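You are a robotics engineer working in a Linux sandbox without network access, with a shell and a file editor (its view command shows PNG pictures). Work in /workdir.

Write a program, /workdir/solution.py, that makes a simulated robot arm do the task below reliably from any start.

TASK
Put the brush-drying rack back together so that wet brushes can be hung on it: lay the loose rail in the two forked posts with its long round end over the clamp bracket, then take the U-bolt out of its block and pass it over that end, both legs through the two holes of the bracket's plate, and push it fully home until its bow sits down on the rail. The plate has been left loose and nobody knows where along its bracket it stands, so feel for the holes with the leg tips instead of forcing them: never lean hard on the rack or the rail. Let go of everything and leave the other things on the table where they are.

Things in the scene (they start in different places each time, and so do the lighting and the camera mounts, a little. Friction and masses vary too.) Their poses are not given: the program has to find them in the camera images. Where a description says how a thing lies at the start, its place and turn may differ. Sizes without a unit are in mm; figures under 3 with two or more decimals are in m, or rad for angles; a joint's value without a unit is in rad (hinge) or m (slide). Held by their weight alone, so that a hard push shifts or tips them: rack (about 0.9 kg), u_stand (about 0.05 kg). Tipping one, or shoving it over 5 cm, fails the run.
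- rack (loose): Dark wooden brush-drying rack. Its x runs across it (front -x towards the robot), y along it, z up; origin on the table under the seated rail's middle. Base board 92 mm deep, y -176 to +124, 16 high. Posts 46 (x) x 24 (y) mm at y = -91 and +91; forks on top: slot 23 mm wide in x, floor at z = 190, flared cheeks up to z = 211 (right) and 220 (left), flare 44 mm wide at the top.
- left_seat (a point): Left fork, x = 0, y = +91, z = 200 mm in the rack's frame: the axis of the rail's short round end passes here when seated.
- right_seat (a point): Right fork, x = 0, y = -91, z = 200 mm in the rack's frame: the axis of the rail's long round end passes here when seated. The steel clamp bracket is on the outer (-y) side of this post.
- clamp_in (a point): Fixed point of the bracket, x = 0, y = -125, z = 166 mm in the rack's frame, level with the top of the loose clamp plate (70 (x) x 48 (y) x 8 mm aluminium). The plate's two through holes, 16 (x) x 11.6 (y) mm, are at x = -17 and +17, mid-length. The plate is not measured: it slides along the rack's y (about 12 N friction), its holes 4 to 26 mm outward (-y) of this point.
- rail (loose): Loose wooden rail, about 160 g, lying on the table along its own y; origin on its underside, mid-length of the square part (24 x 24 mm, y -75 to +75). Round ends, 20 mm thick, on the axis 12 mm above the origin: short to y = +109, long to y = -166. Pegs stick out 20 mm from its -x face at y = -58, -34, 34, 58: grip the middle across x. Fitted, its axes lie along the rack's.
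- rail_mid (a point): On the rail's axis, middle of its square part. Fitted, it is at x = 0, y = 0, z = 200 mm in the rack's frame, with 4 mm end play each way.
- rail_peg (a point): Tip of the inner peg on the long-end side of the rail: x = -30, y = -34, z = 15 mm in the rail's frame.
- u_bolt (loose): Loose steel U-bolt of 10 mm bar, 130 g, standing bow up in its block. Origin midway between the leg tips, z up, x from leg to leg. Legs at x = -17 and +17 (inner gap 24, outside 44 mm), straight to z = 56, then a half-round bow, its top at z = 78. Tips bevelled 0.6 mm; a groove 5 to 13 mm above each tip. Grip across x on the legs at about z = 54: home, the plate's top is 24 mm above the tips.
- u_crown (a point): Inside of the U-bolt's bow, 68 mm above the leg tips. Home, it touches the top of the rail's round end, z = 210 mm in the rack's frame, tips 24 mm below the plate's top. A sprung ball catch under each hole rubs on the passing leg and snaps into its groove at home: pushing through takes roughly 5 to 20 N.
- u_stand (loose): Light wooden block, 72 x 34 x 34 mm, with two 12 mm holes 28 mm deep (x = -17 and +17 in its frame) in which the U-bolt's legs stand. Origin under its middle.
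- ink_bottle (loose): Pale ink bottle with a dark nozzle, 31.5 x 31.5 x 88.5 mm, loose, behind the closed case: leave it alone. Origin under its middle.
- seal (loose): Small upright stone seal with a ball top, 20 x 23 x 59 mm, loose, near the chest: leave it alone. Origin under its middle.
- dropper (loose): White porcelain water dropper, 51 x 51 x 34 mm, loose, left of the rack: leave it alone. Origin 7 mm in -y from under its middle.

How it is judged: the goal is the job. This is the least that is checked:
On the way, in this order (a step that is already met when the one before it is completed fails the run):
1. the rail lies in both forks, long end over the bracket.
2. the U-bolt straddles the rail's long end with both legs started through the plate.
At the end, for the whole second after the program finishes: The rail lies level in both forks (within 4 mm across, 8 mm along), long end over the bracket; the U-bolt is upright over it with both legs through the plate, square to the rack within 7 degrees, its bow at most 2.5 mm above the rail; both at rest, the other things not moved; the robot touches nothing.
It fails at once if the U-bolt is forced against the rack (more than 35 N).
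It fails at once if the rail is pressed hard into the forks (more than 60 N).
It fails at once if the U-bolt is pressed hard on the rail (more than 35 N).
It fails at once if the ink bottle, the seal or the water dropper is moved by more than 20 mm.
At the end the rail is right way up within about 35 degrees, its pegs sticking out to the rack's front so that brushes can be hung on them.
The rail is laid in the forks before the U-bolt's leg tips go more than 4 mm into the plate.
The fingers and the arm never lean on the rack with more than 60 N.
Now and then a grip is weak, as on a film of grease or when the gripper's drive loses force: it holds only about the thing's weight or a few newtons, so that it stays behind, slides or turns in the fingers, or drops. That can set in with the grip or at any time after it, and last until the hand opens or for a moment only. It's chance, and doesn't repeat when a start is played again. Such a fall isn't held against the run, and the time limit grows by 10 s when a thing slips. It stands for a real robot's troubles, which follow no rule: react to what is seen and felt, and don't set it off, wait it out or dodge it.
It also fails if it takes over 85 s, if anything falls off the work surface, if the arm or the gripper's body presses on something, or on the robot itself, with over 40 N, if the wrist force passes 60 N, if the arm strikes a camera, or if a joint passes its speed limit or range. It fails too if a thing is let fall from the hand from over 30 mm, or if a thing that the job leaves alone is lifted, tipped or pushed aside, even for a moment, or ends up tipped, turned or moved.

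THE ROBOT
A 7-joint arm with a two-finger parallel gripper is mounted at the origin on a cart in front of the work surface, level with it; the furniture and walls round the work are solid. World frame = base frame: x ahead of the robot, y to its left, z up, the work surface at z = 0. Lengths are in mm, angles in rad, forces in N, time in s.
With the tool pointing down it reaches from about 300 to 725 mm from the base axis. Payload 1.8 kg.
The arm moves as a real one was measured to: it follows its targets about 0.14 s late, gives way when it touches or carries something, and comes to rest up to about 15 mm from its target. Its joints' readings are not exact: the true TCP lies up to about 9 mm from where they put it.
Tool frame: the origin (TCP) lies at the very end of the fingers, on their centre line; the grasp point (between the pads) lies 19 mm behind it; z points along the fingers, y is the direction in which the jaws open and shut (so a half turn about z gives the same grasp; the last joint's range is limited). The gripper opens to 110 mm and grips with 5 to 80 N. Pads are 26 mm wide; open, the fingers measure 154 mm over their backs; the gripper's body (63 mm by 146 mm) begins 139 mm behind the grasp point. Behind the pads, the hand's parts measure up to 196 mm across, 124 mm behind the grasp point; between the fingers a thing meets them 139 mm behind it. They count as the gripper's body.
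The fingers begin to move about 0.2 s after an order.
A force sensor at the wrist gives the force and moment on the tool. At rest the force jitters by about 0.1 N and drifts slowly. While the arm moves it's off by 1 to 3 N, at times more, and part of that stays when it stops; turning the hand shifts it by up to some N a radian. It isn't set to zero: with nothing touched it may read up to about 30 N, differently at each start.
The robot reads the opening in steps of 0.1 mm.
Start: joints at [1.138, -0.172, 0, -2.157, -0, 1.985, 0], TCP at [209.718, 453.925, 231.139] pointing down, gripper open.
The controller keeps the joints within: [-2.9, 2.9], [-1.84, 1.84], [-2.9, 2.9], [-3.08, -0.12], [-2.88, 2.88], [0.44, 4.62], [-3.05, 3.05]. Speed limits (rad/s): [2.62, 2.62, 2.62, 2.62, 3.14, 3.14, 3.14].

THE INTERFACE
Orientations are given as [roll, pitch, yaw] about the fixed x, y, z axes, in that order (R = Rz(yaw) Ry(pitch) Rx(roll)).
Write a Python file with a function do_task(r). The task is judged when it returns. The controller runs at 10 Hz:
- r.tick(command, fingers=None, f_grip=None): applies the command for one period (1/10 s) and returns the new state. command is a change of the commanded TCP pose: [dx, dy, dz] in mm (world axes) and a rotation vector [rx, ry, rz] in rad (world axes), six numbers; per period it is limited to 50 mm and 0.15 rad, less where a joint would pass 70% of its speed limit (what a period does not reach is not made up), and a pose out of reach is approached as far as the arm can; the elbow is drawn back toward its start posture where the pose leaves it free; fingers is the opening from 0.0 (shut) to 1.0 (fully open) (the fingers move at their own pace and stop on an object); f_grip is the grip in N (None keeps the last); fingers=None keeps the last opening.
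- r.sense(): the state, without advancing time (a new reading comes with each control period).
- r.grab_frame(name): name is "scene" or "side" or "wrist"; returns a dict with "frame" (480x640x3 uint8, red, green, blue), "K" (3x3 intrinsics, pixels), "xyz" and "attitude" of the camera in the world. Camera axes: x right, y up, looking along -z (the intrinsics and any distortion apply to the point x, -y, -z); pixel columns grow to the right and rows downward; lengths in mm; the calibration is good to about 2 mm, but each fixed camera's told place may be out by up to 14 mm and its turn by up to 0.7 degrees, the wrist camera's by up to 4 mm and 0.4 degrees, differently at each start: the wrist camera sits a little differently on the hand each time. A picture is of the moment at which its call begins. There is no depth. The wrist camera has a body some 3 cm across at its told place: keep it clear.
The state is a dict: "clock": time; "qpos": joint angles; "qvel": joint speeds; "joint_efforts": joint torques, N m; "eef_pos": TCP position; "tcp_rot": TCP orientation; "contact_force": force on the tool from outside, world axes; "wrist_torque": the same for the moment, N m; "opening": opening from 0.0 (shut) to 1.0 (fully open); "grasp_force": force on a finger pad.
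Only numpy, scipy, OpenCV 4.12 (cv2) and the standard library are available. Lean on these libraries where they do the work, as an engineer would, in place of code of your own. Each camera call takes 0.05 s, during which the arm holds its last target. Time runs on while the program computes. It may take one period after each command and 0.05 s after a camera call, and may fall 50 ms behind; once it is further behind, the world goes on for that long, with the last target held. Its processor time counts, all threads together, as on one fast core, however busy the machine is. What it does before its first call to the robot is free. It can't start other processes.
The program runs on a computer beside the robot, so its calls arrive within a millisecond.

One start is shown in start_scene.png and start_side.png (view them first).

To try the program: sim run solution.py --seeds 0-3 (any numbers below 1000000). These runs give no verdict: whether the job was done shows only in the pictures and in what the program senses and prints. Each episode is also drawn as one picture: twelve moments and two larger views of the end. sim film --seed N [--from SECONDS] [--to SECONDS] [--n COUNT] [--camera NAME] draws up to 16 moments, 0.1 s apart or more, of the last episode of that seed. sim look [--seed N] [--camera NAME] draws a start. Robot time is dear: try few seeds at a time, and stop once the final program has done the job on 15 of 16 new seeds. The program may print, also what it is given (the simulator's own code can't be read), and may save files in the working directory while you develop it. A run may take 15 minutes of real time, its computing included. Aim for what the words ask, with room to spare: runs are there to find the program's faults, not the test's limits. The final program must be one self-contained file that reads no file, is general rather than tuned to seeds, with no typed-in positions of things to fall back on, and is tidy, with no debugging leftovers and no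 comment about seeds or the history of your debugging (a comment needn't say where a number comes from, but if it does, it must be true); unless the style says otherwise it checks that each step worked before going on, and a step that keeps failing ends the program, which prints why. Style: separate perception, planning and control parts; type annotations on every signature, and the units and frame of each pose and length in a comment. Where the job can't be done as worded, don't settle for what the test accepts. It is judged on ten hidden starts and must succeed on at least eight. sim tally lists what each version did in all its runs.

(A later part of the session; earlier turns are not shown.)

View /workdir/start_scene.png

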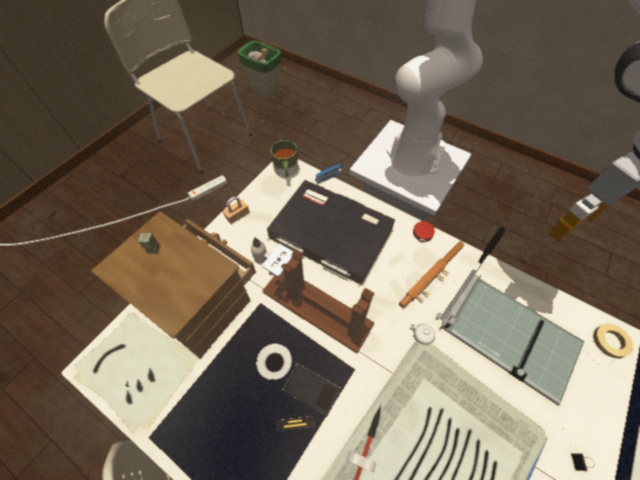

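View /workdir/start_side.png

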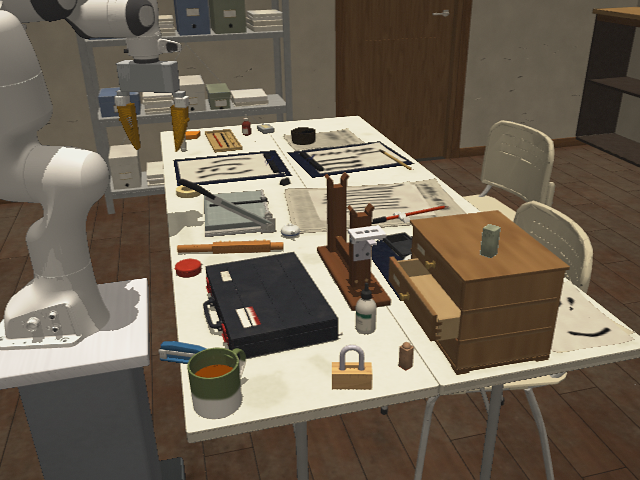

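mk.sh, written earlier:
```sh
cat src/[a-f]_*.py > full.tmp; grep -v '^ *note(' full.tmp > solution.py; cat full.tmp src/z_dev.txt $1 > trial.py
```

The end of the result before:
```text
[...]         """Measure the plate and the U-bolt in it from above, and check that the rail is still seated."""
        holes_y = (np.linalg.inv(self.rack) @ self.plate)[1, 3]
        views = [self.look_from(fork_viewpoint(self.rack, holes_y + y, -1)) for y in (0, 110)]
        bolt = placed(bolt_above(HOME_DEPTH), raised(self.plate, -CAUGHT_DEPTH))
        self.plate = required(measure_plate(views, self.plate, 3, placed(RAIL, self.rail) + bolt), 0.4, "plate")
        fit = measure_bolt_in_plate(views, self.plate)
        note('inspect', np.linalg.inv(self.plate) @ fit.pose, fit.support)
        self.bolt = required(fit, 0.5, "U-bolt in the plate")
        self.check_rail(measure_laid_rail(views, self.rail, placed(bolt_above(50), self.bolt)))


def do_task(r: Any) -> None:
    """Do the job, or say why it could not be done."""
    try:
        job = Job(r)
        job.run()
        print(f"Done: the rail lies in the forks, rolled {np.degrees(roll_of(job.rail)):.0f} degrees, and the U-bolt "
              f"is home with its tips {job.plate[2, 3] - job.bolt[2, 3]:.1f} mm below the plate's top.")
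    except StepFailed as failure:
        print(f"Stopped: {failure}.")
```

```bash
cd /workdir && sim film --seed 109 --from 36.9 --to 37.5 --n 4 --camera side; sim film --seed 109 --from 36.9 --to 37.5 --n 4 --camera wrist; sim film --seed 109 --from 36.9 --to 37.5 --n 4 --camera scene; cat src/z_dev.txt; cat rv.py
```

```text
picture: /workdir/pics/part_2_109.png
picture: /workdir/pics/part_3_109.png
picture: /workdir/pics/part_4_109.png


import pickle as _pk, traceback as _tb
np.set_printoptions(suppress=True,linewidth=200,precision=2)
_L={'s':[],'f':[],'fits':[],'notes':[]}
def _pp(a):
    if isinstance(a,np.ndarray) and a.shape==(4,4): return np.r_[a[:3,3],Rotation.from_matrix(a[:3,:3]).as_euler('xyz',degrees=True)].round(1)
    if isinstance(a,float): return round(float(a),2)
    if isinstance(a,np.ndarray): return a.round(1)
    return a
def note(*a): print(f"{_R.sense()['clock']:.1f}",*[_pp(x) for x in a])
class _Rec:
    def __init__(s,r): s.r=r
    def sense(s): return s.r.sense()
    def tick(s,c,**k):
        o=s.r.tick(c,**_inject(s.r,k)); _L['s'].append(dict(o,cmd=c,**k)); return o
    def grab_frame(s,n):
        st=s.r.sense(); f=s.r.grab_frame(n); _L['f'].append((n,st,f)); return f
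def _inject(r,k): return k
_fo=fit_outline
def fit_outline(views,shape,colour,guess,doubt,cover=(),reaches=(8,5,3,2,2)):
    f=_fo(views,shape,colour,guess,doubt,cover,reaches)
    _L['fits'].append(dict(t=_R.sense()['clock'],views=[(getattr(v,'idx',None),v.camera,v.tool,v.hand) for v in views],shape=shape,guess=guess,pose=f.pose,support=f.support,cover=cover,colour=colour.__name__))
    return f
_lk=Cameras.look
def _look(self,name='wrist'):
    v=_lk(self,name); v.idx=len(_L['f'])-1; _L['mount']=(self.told_mount,self.mount); return v
Cameras.look=_look
_do=do_task
def do_task(r):
    global _R
    _R=_Rec(r)
    try: _do(_R); _R.grab_frame('side')
    except Exception: print(_tb.format_exc()[-900:])
    finally:
        k=[f for n,s,f in _L['f'] if n=='scene'][0]['xyz'][0]
        W=[round(s['clock'],1) for s in _L['s'] if s['fingers']==0 and 1<s['grasp_force']<.9*s['f_grip']]
        if len(W)>1: print('WEAK',W[0],W[-1],len(W),min(s['grasp_force'] for s in _L['s'] if round(s['clock'],1) in W))
        print('log',f'{k:.2f}'); _pk.dump(_L,open(f'd/run_{k:.2f}.pkl','wb'))
from dev import *
import sys
def load(k): return pickle.load(open(f'd/run_{k}.pkl','rb'))
def view(L,i):
    n,s,f=L['f'][i]
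    return mk(f,s,np.linalg.inv(L['mount'][0])@L['mount'][1] if n=='wrist' else np.eye(4))
def fits(L,t0=0,t1=999):
    best={}
    for f in L['fits']:
        i=f['views'][-1][0]
        if i is None or not t0<=f['t']<=t1: continue
        k=(i,len(f['shape']),f['colour'])
        if k not in best or f['support']>best[k]['support']: best[k]=f
    ims=[]
    for (i,n,c),f in best.items():
        v=view(L,i);P=transform(f['pose'],np.vstack(f['shape']));big=np.ptp(P,axis=0).max()>120
        im=draw(v,[(f['shape'],f['pose'])],1 if big else 3,(P.min(0)+P.max(0))/2,(384,384)).copy()
        cv2.putText(im,f"{f['t']:.1f} {c} {f['support']:.2f}",(5,20),0,.6,(255,0,0),2);ims.append(im)
    return ims
def trace(L,t0,t1,n=1):
    for s in L['s'][::n]:
        if t0<=s['clock']<=t1: print(round(s['clock'],2),s['eef_pos'].round(1),np.degrees(s['tcp_rot']).round(1),s['contact_force'].round(1),s['wrist_torque'].round(2),round(s['opening']*110,1),round(s['grasp_force'],1))
if __name__=='__main__':
    L=load(sys.argv[1]);save('a.png',grid(fits(L,*map(float,sys.argv[2:])),5))
```

View /workdir/pics/part_2_109.png

View /workdir/pics/part_3_109.png

View /workdir/pics/part_4_109.png

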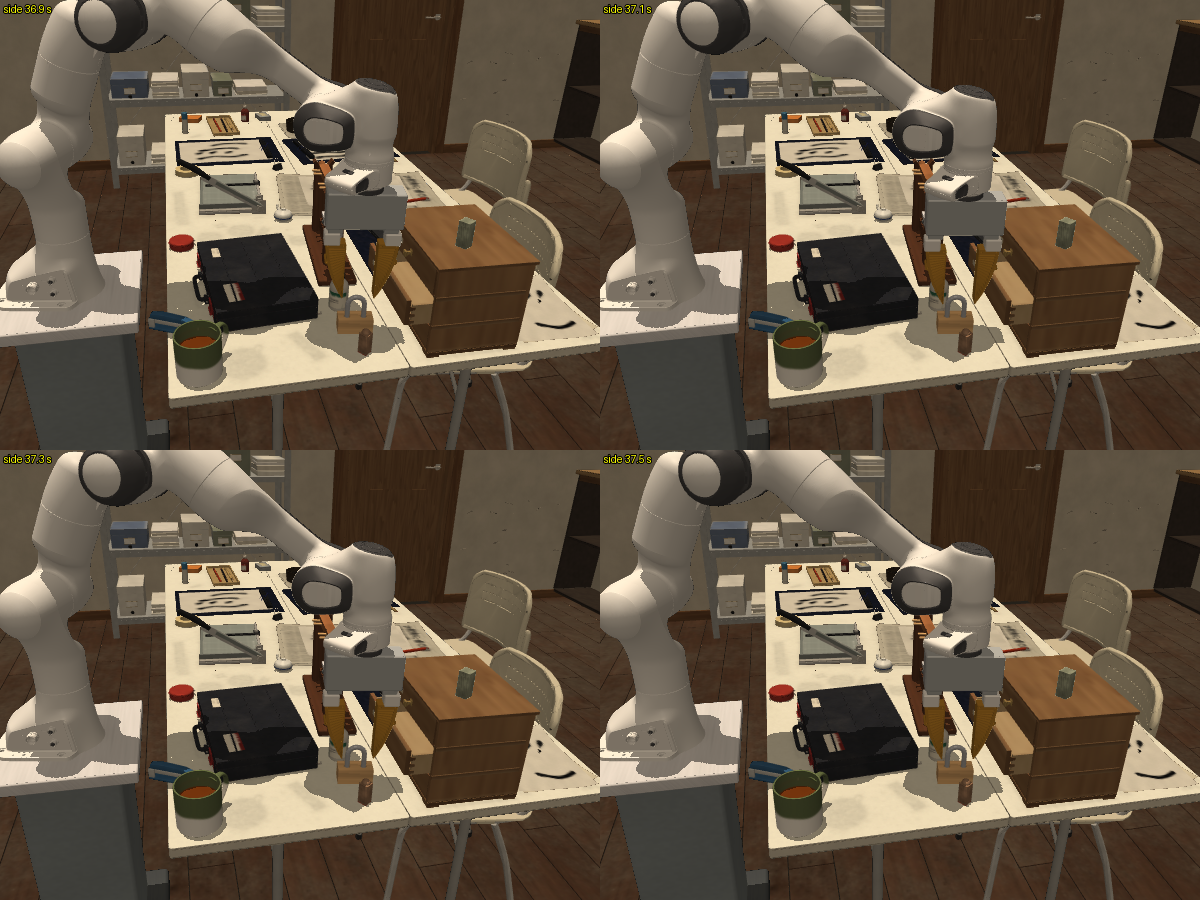

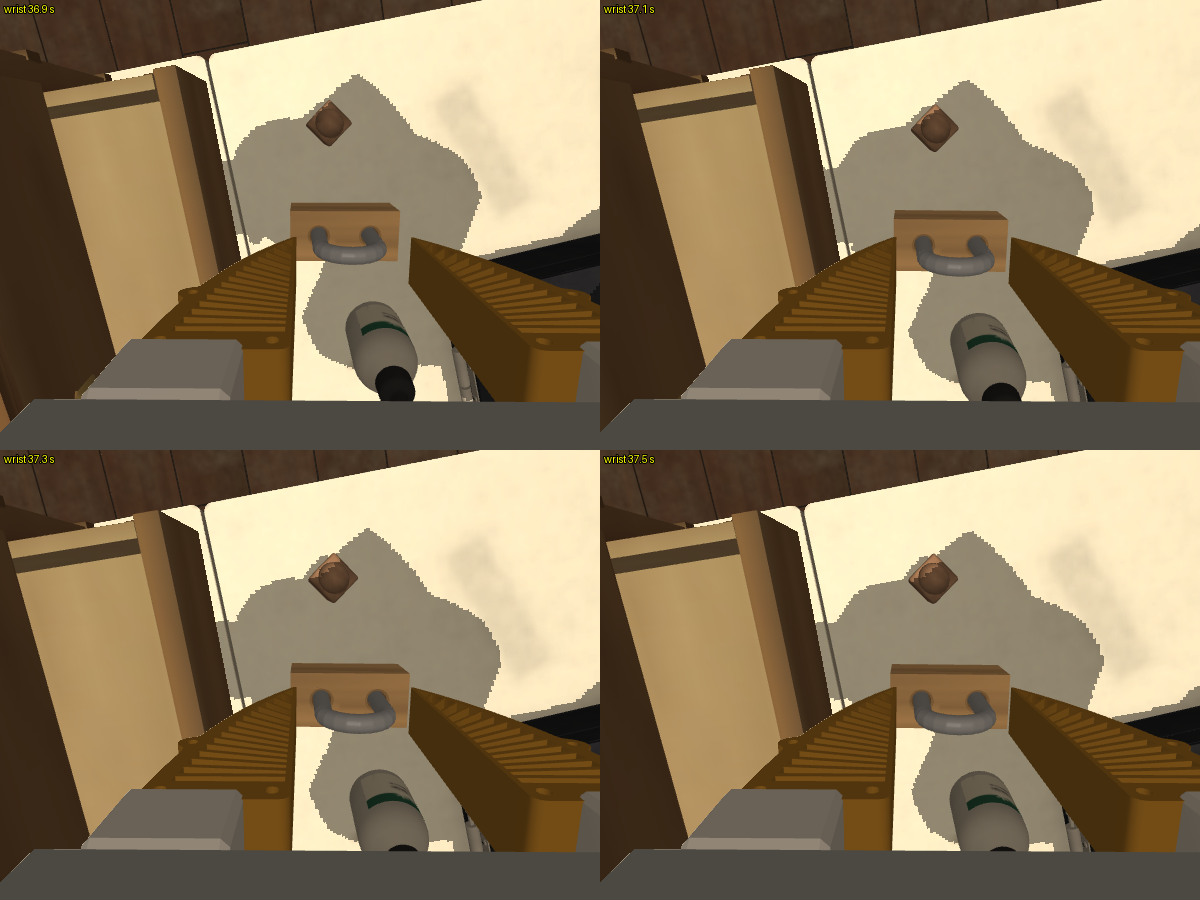

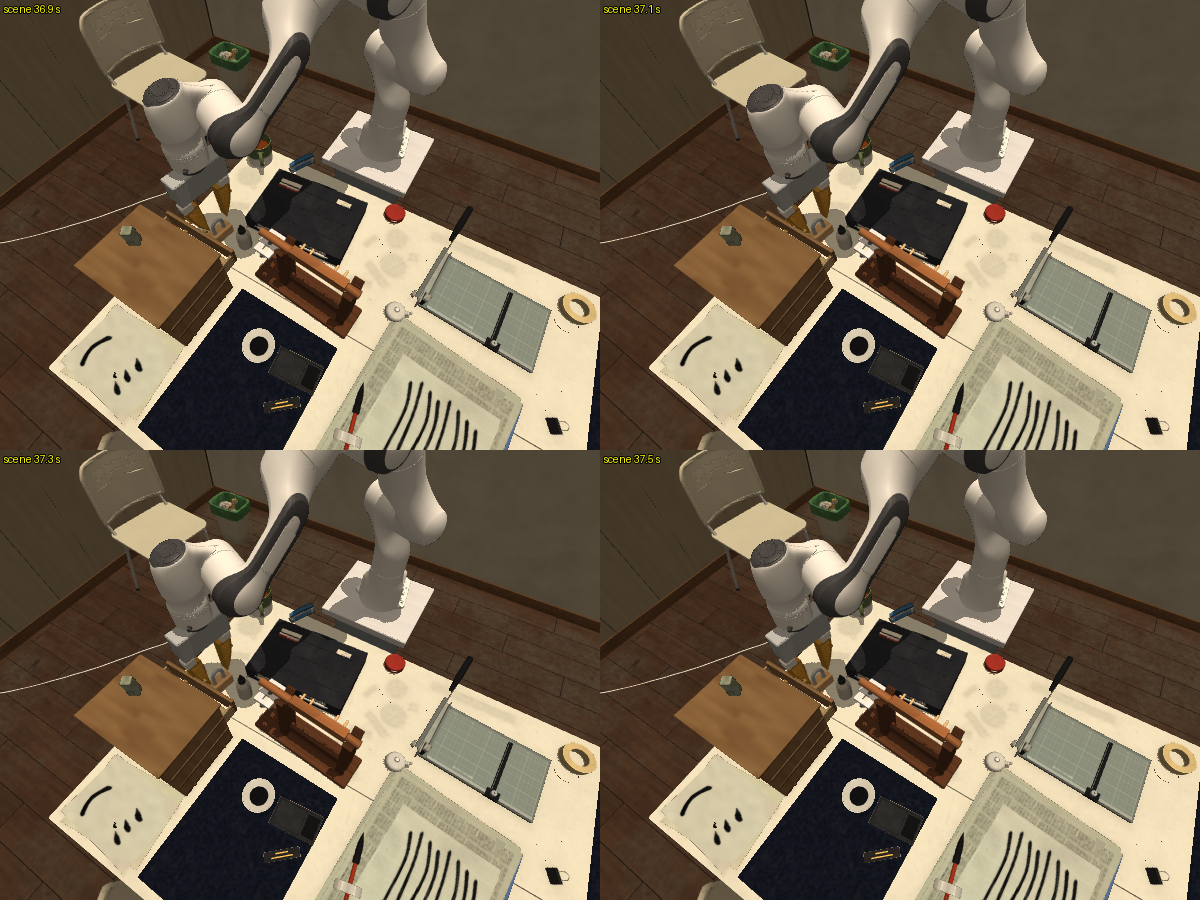

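```bash
cd /workdir && cat > stop1.py <<'E'
TRIES=2
E
sh mk.sh stop1.py && sim run trial.py --seeds 109 2>&1 | tail -40; ls -t d | head -3; sed -n 1,60p dev.py
```

```text
seed 109: ran (41.65 s, 0.45 s of it while the program computed)
  peaks (forces smoothed over 0.04 s; joint_speed as a share of its limit): {'wrist_N': 16.45, 'joint_speed': 0.55}
  printed:
    5.1 plate [  -0.9 -141.1  172.    -0.    -0.    -0. ] 0.97
    12.6 held [ 13.3   0.2  -7.4 179.7  -0.   90. ] 0.96
    Try 1 at laying the rail failed at 14.8 s: the grip was weak.
    15.2 left behind [ 441.7  193.3   14.7    0.1   -0.1 -122.3] 0.98
    20.3 held [ 13.3   0.1  -6.9 179.8   0.   89.9] 0.95
    21.6 held [ 13.3   0.   -6.9 179.7   0.   90. ] 0.95
    24.2 held [ 13.3  -0.2  -7.2 179.3   0.   90.1] 0.91
    24.9 held [ 13.3  -0.1  -7.  179.4   0.   90.1] 0.91
    27.9 touch -1.07 [-1.2 -0.2  5.2]
    30.0 rail [ -2.3   0.6 198.2  -1.   -2.1   0.3] 0.9
    36.0 bolt [-0.1  0.1  6.1 -0.8  0.   0.1] 0.79
    Try 1 at starting the U-bolt failed at 37.0 s: the hand met something in its way.
    39.3 bolt [-0.1  0.1  6.  -0.7  0.   0.1] 0.82
    Try 2 at starting the U-bolt failed at 40.3 s: the hand met something in its way.
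    Stopped: starting the U-bolt failed 2 times.
    WEAK 11.9 13.4 16 18.60079050064087
    log 900.05
seed 109 drawn, picture: /workdir/pics/film_70_109.png
1 run
run_900.05.pkl
run_881.84.pkl
run_875.12.pkl
from lib import Rot,save,pickle
exec(open('src/a_geom.py').read()+open('src/b_perc.py').read())
import glob,os,time
def mk(f,s,corr=np.eye(4)):
    tool=pose(s['eef_pos'],s['tcp_rot'])
    return View(white_balanced(f['frame']),f['K'],pose(f['xyz'],f['attitude'])@pose(rpy=(np.pi,0,0))@corr,tool,placed(hand_shape(s['opening']*110),tool))
def draw(v,items,k=2,c=None,wh=None):
    im=cv2.resize(np.clip(v.image,0,255).astype('u1'),None,fx=k,fy=k,interpolation=cv2.INTER_CUBIC)
    for i,(sh,T) in enumerate(items):
        P,n=outline(v,placed(sh,T),v.mask(v.hand),2)
        for p in v.project(P): cv2.circle(im,tuple(np.round((p+.5)*k-.5).astype(int)),1 if k>2 else 0,[(0,255,0),(0,128,255),(255,0,255),(255,0,0)][i%4],-1)
    if c is not None:
        u=v.project(np.array(c))*k; im=cv2.getRectSubPix(im,wh,(float(round(u[0]))+.5,float(round(u[1]))+.5))
    return im
def pp(T): return np.r_[T[:3,3],Rotation.from_matrix(T[:3,:3]).as_euler('xyz',degrees=True)].round(2)
def grid(im,n):
    im=im+[im[0]*0]*(-len(im)%n); return np.vstack([np.hstack(im[i:i+n]) for i in range(0,len(im),n)])
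```

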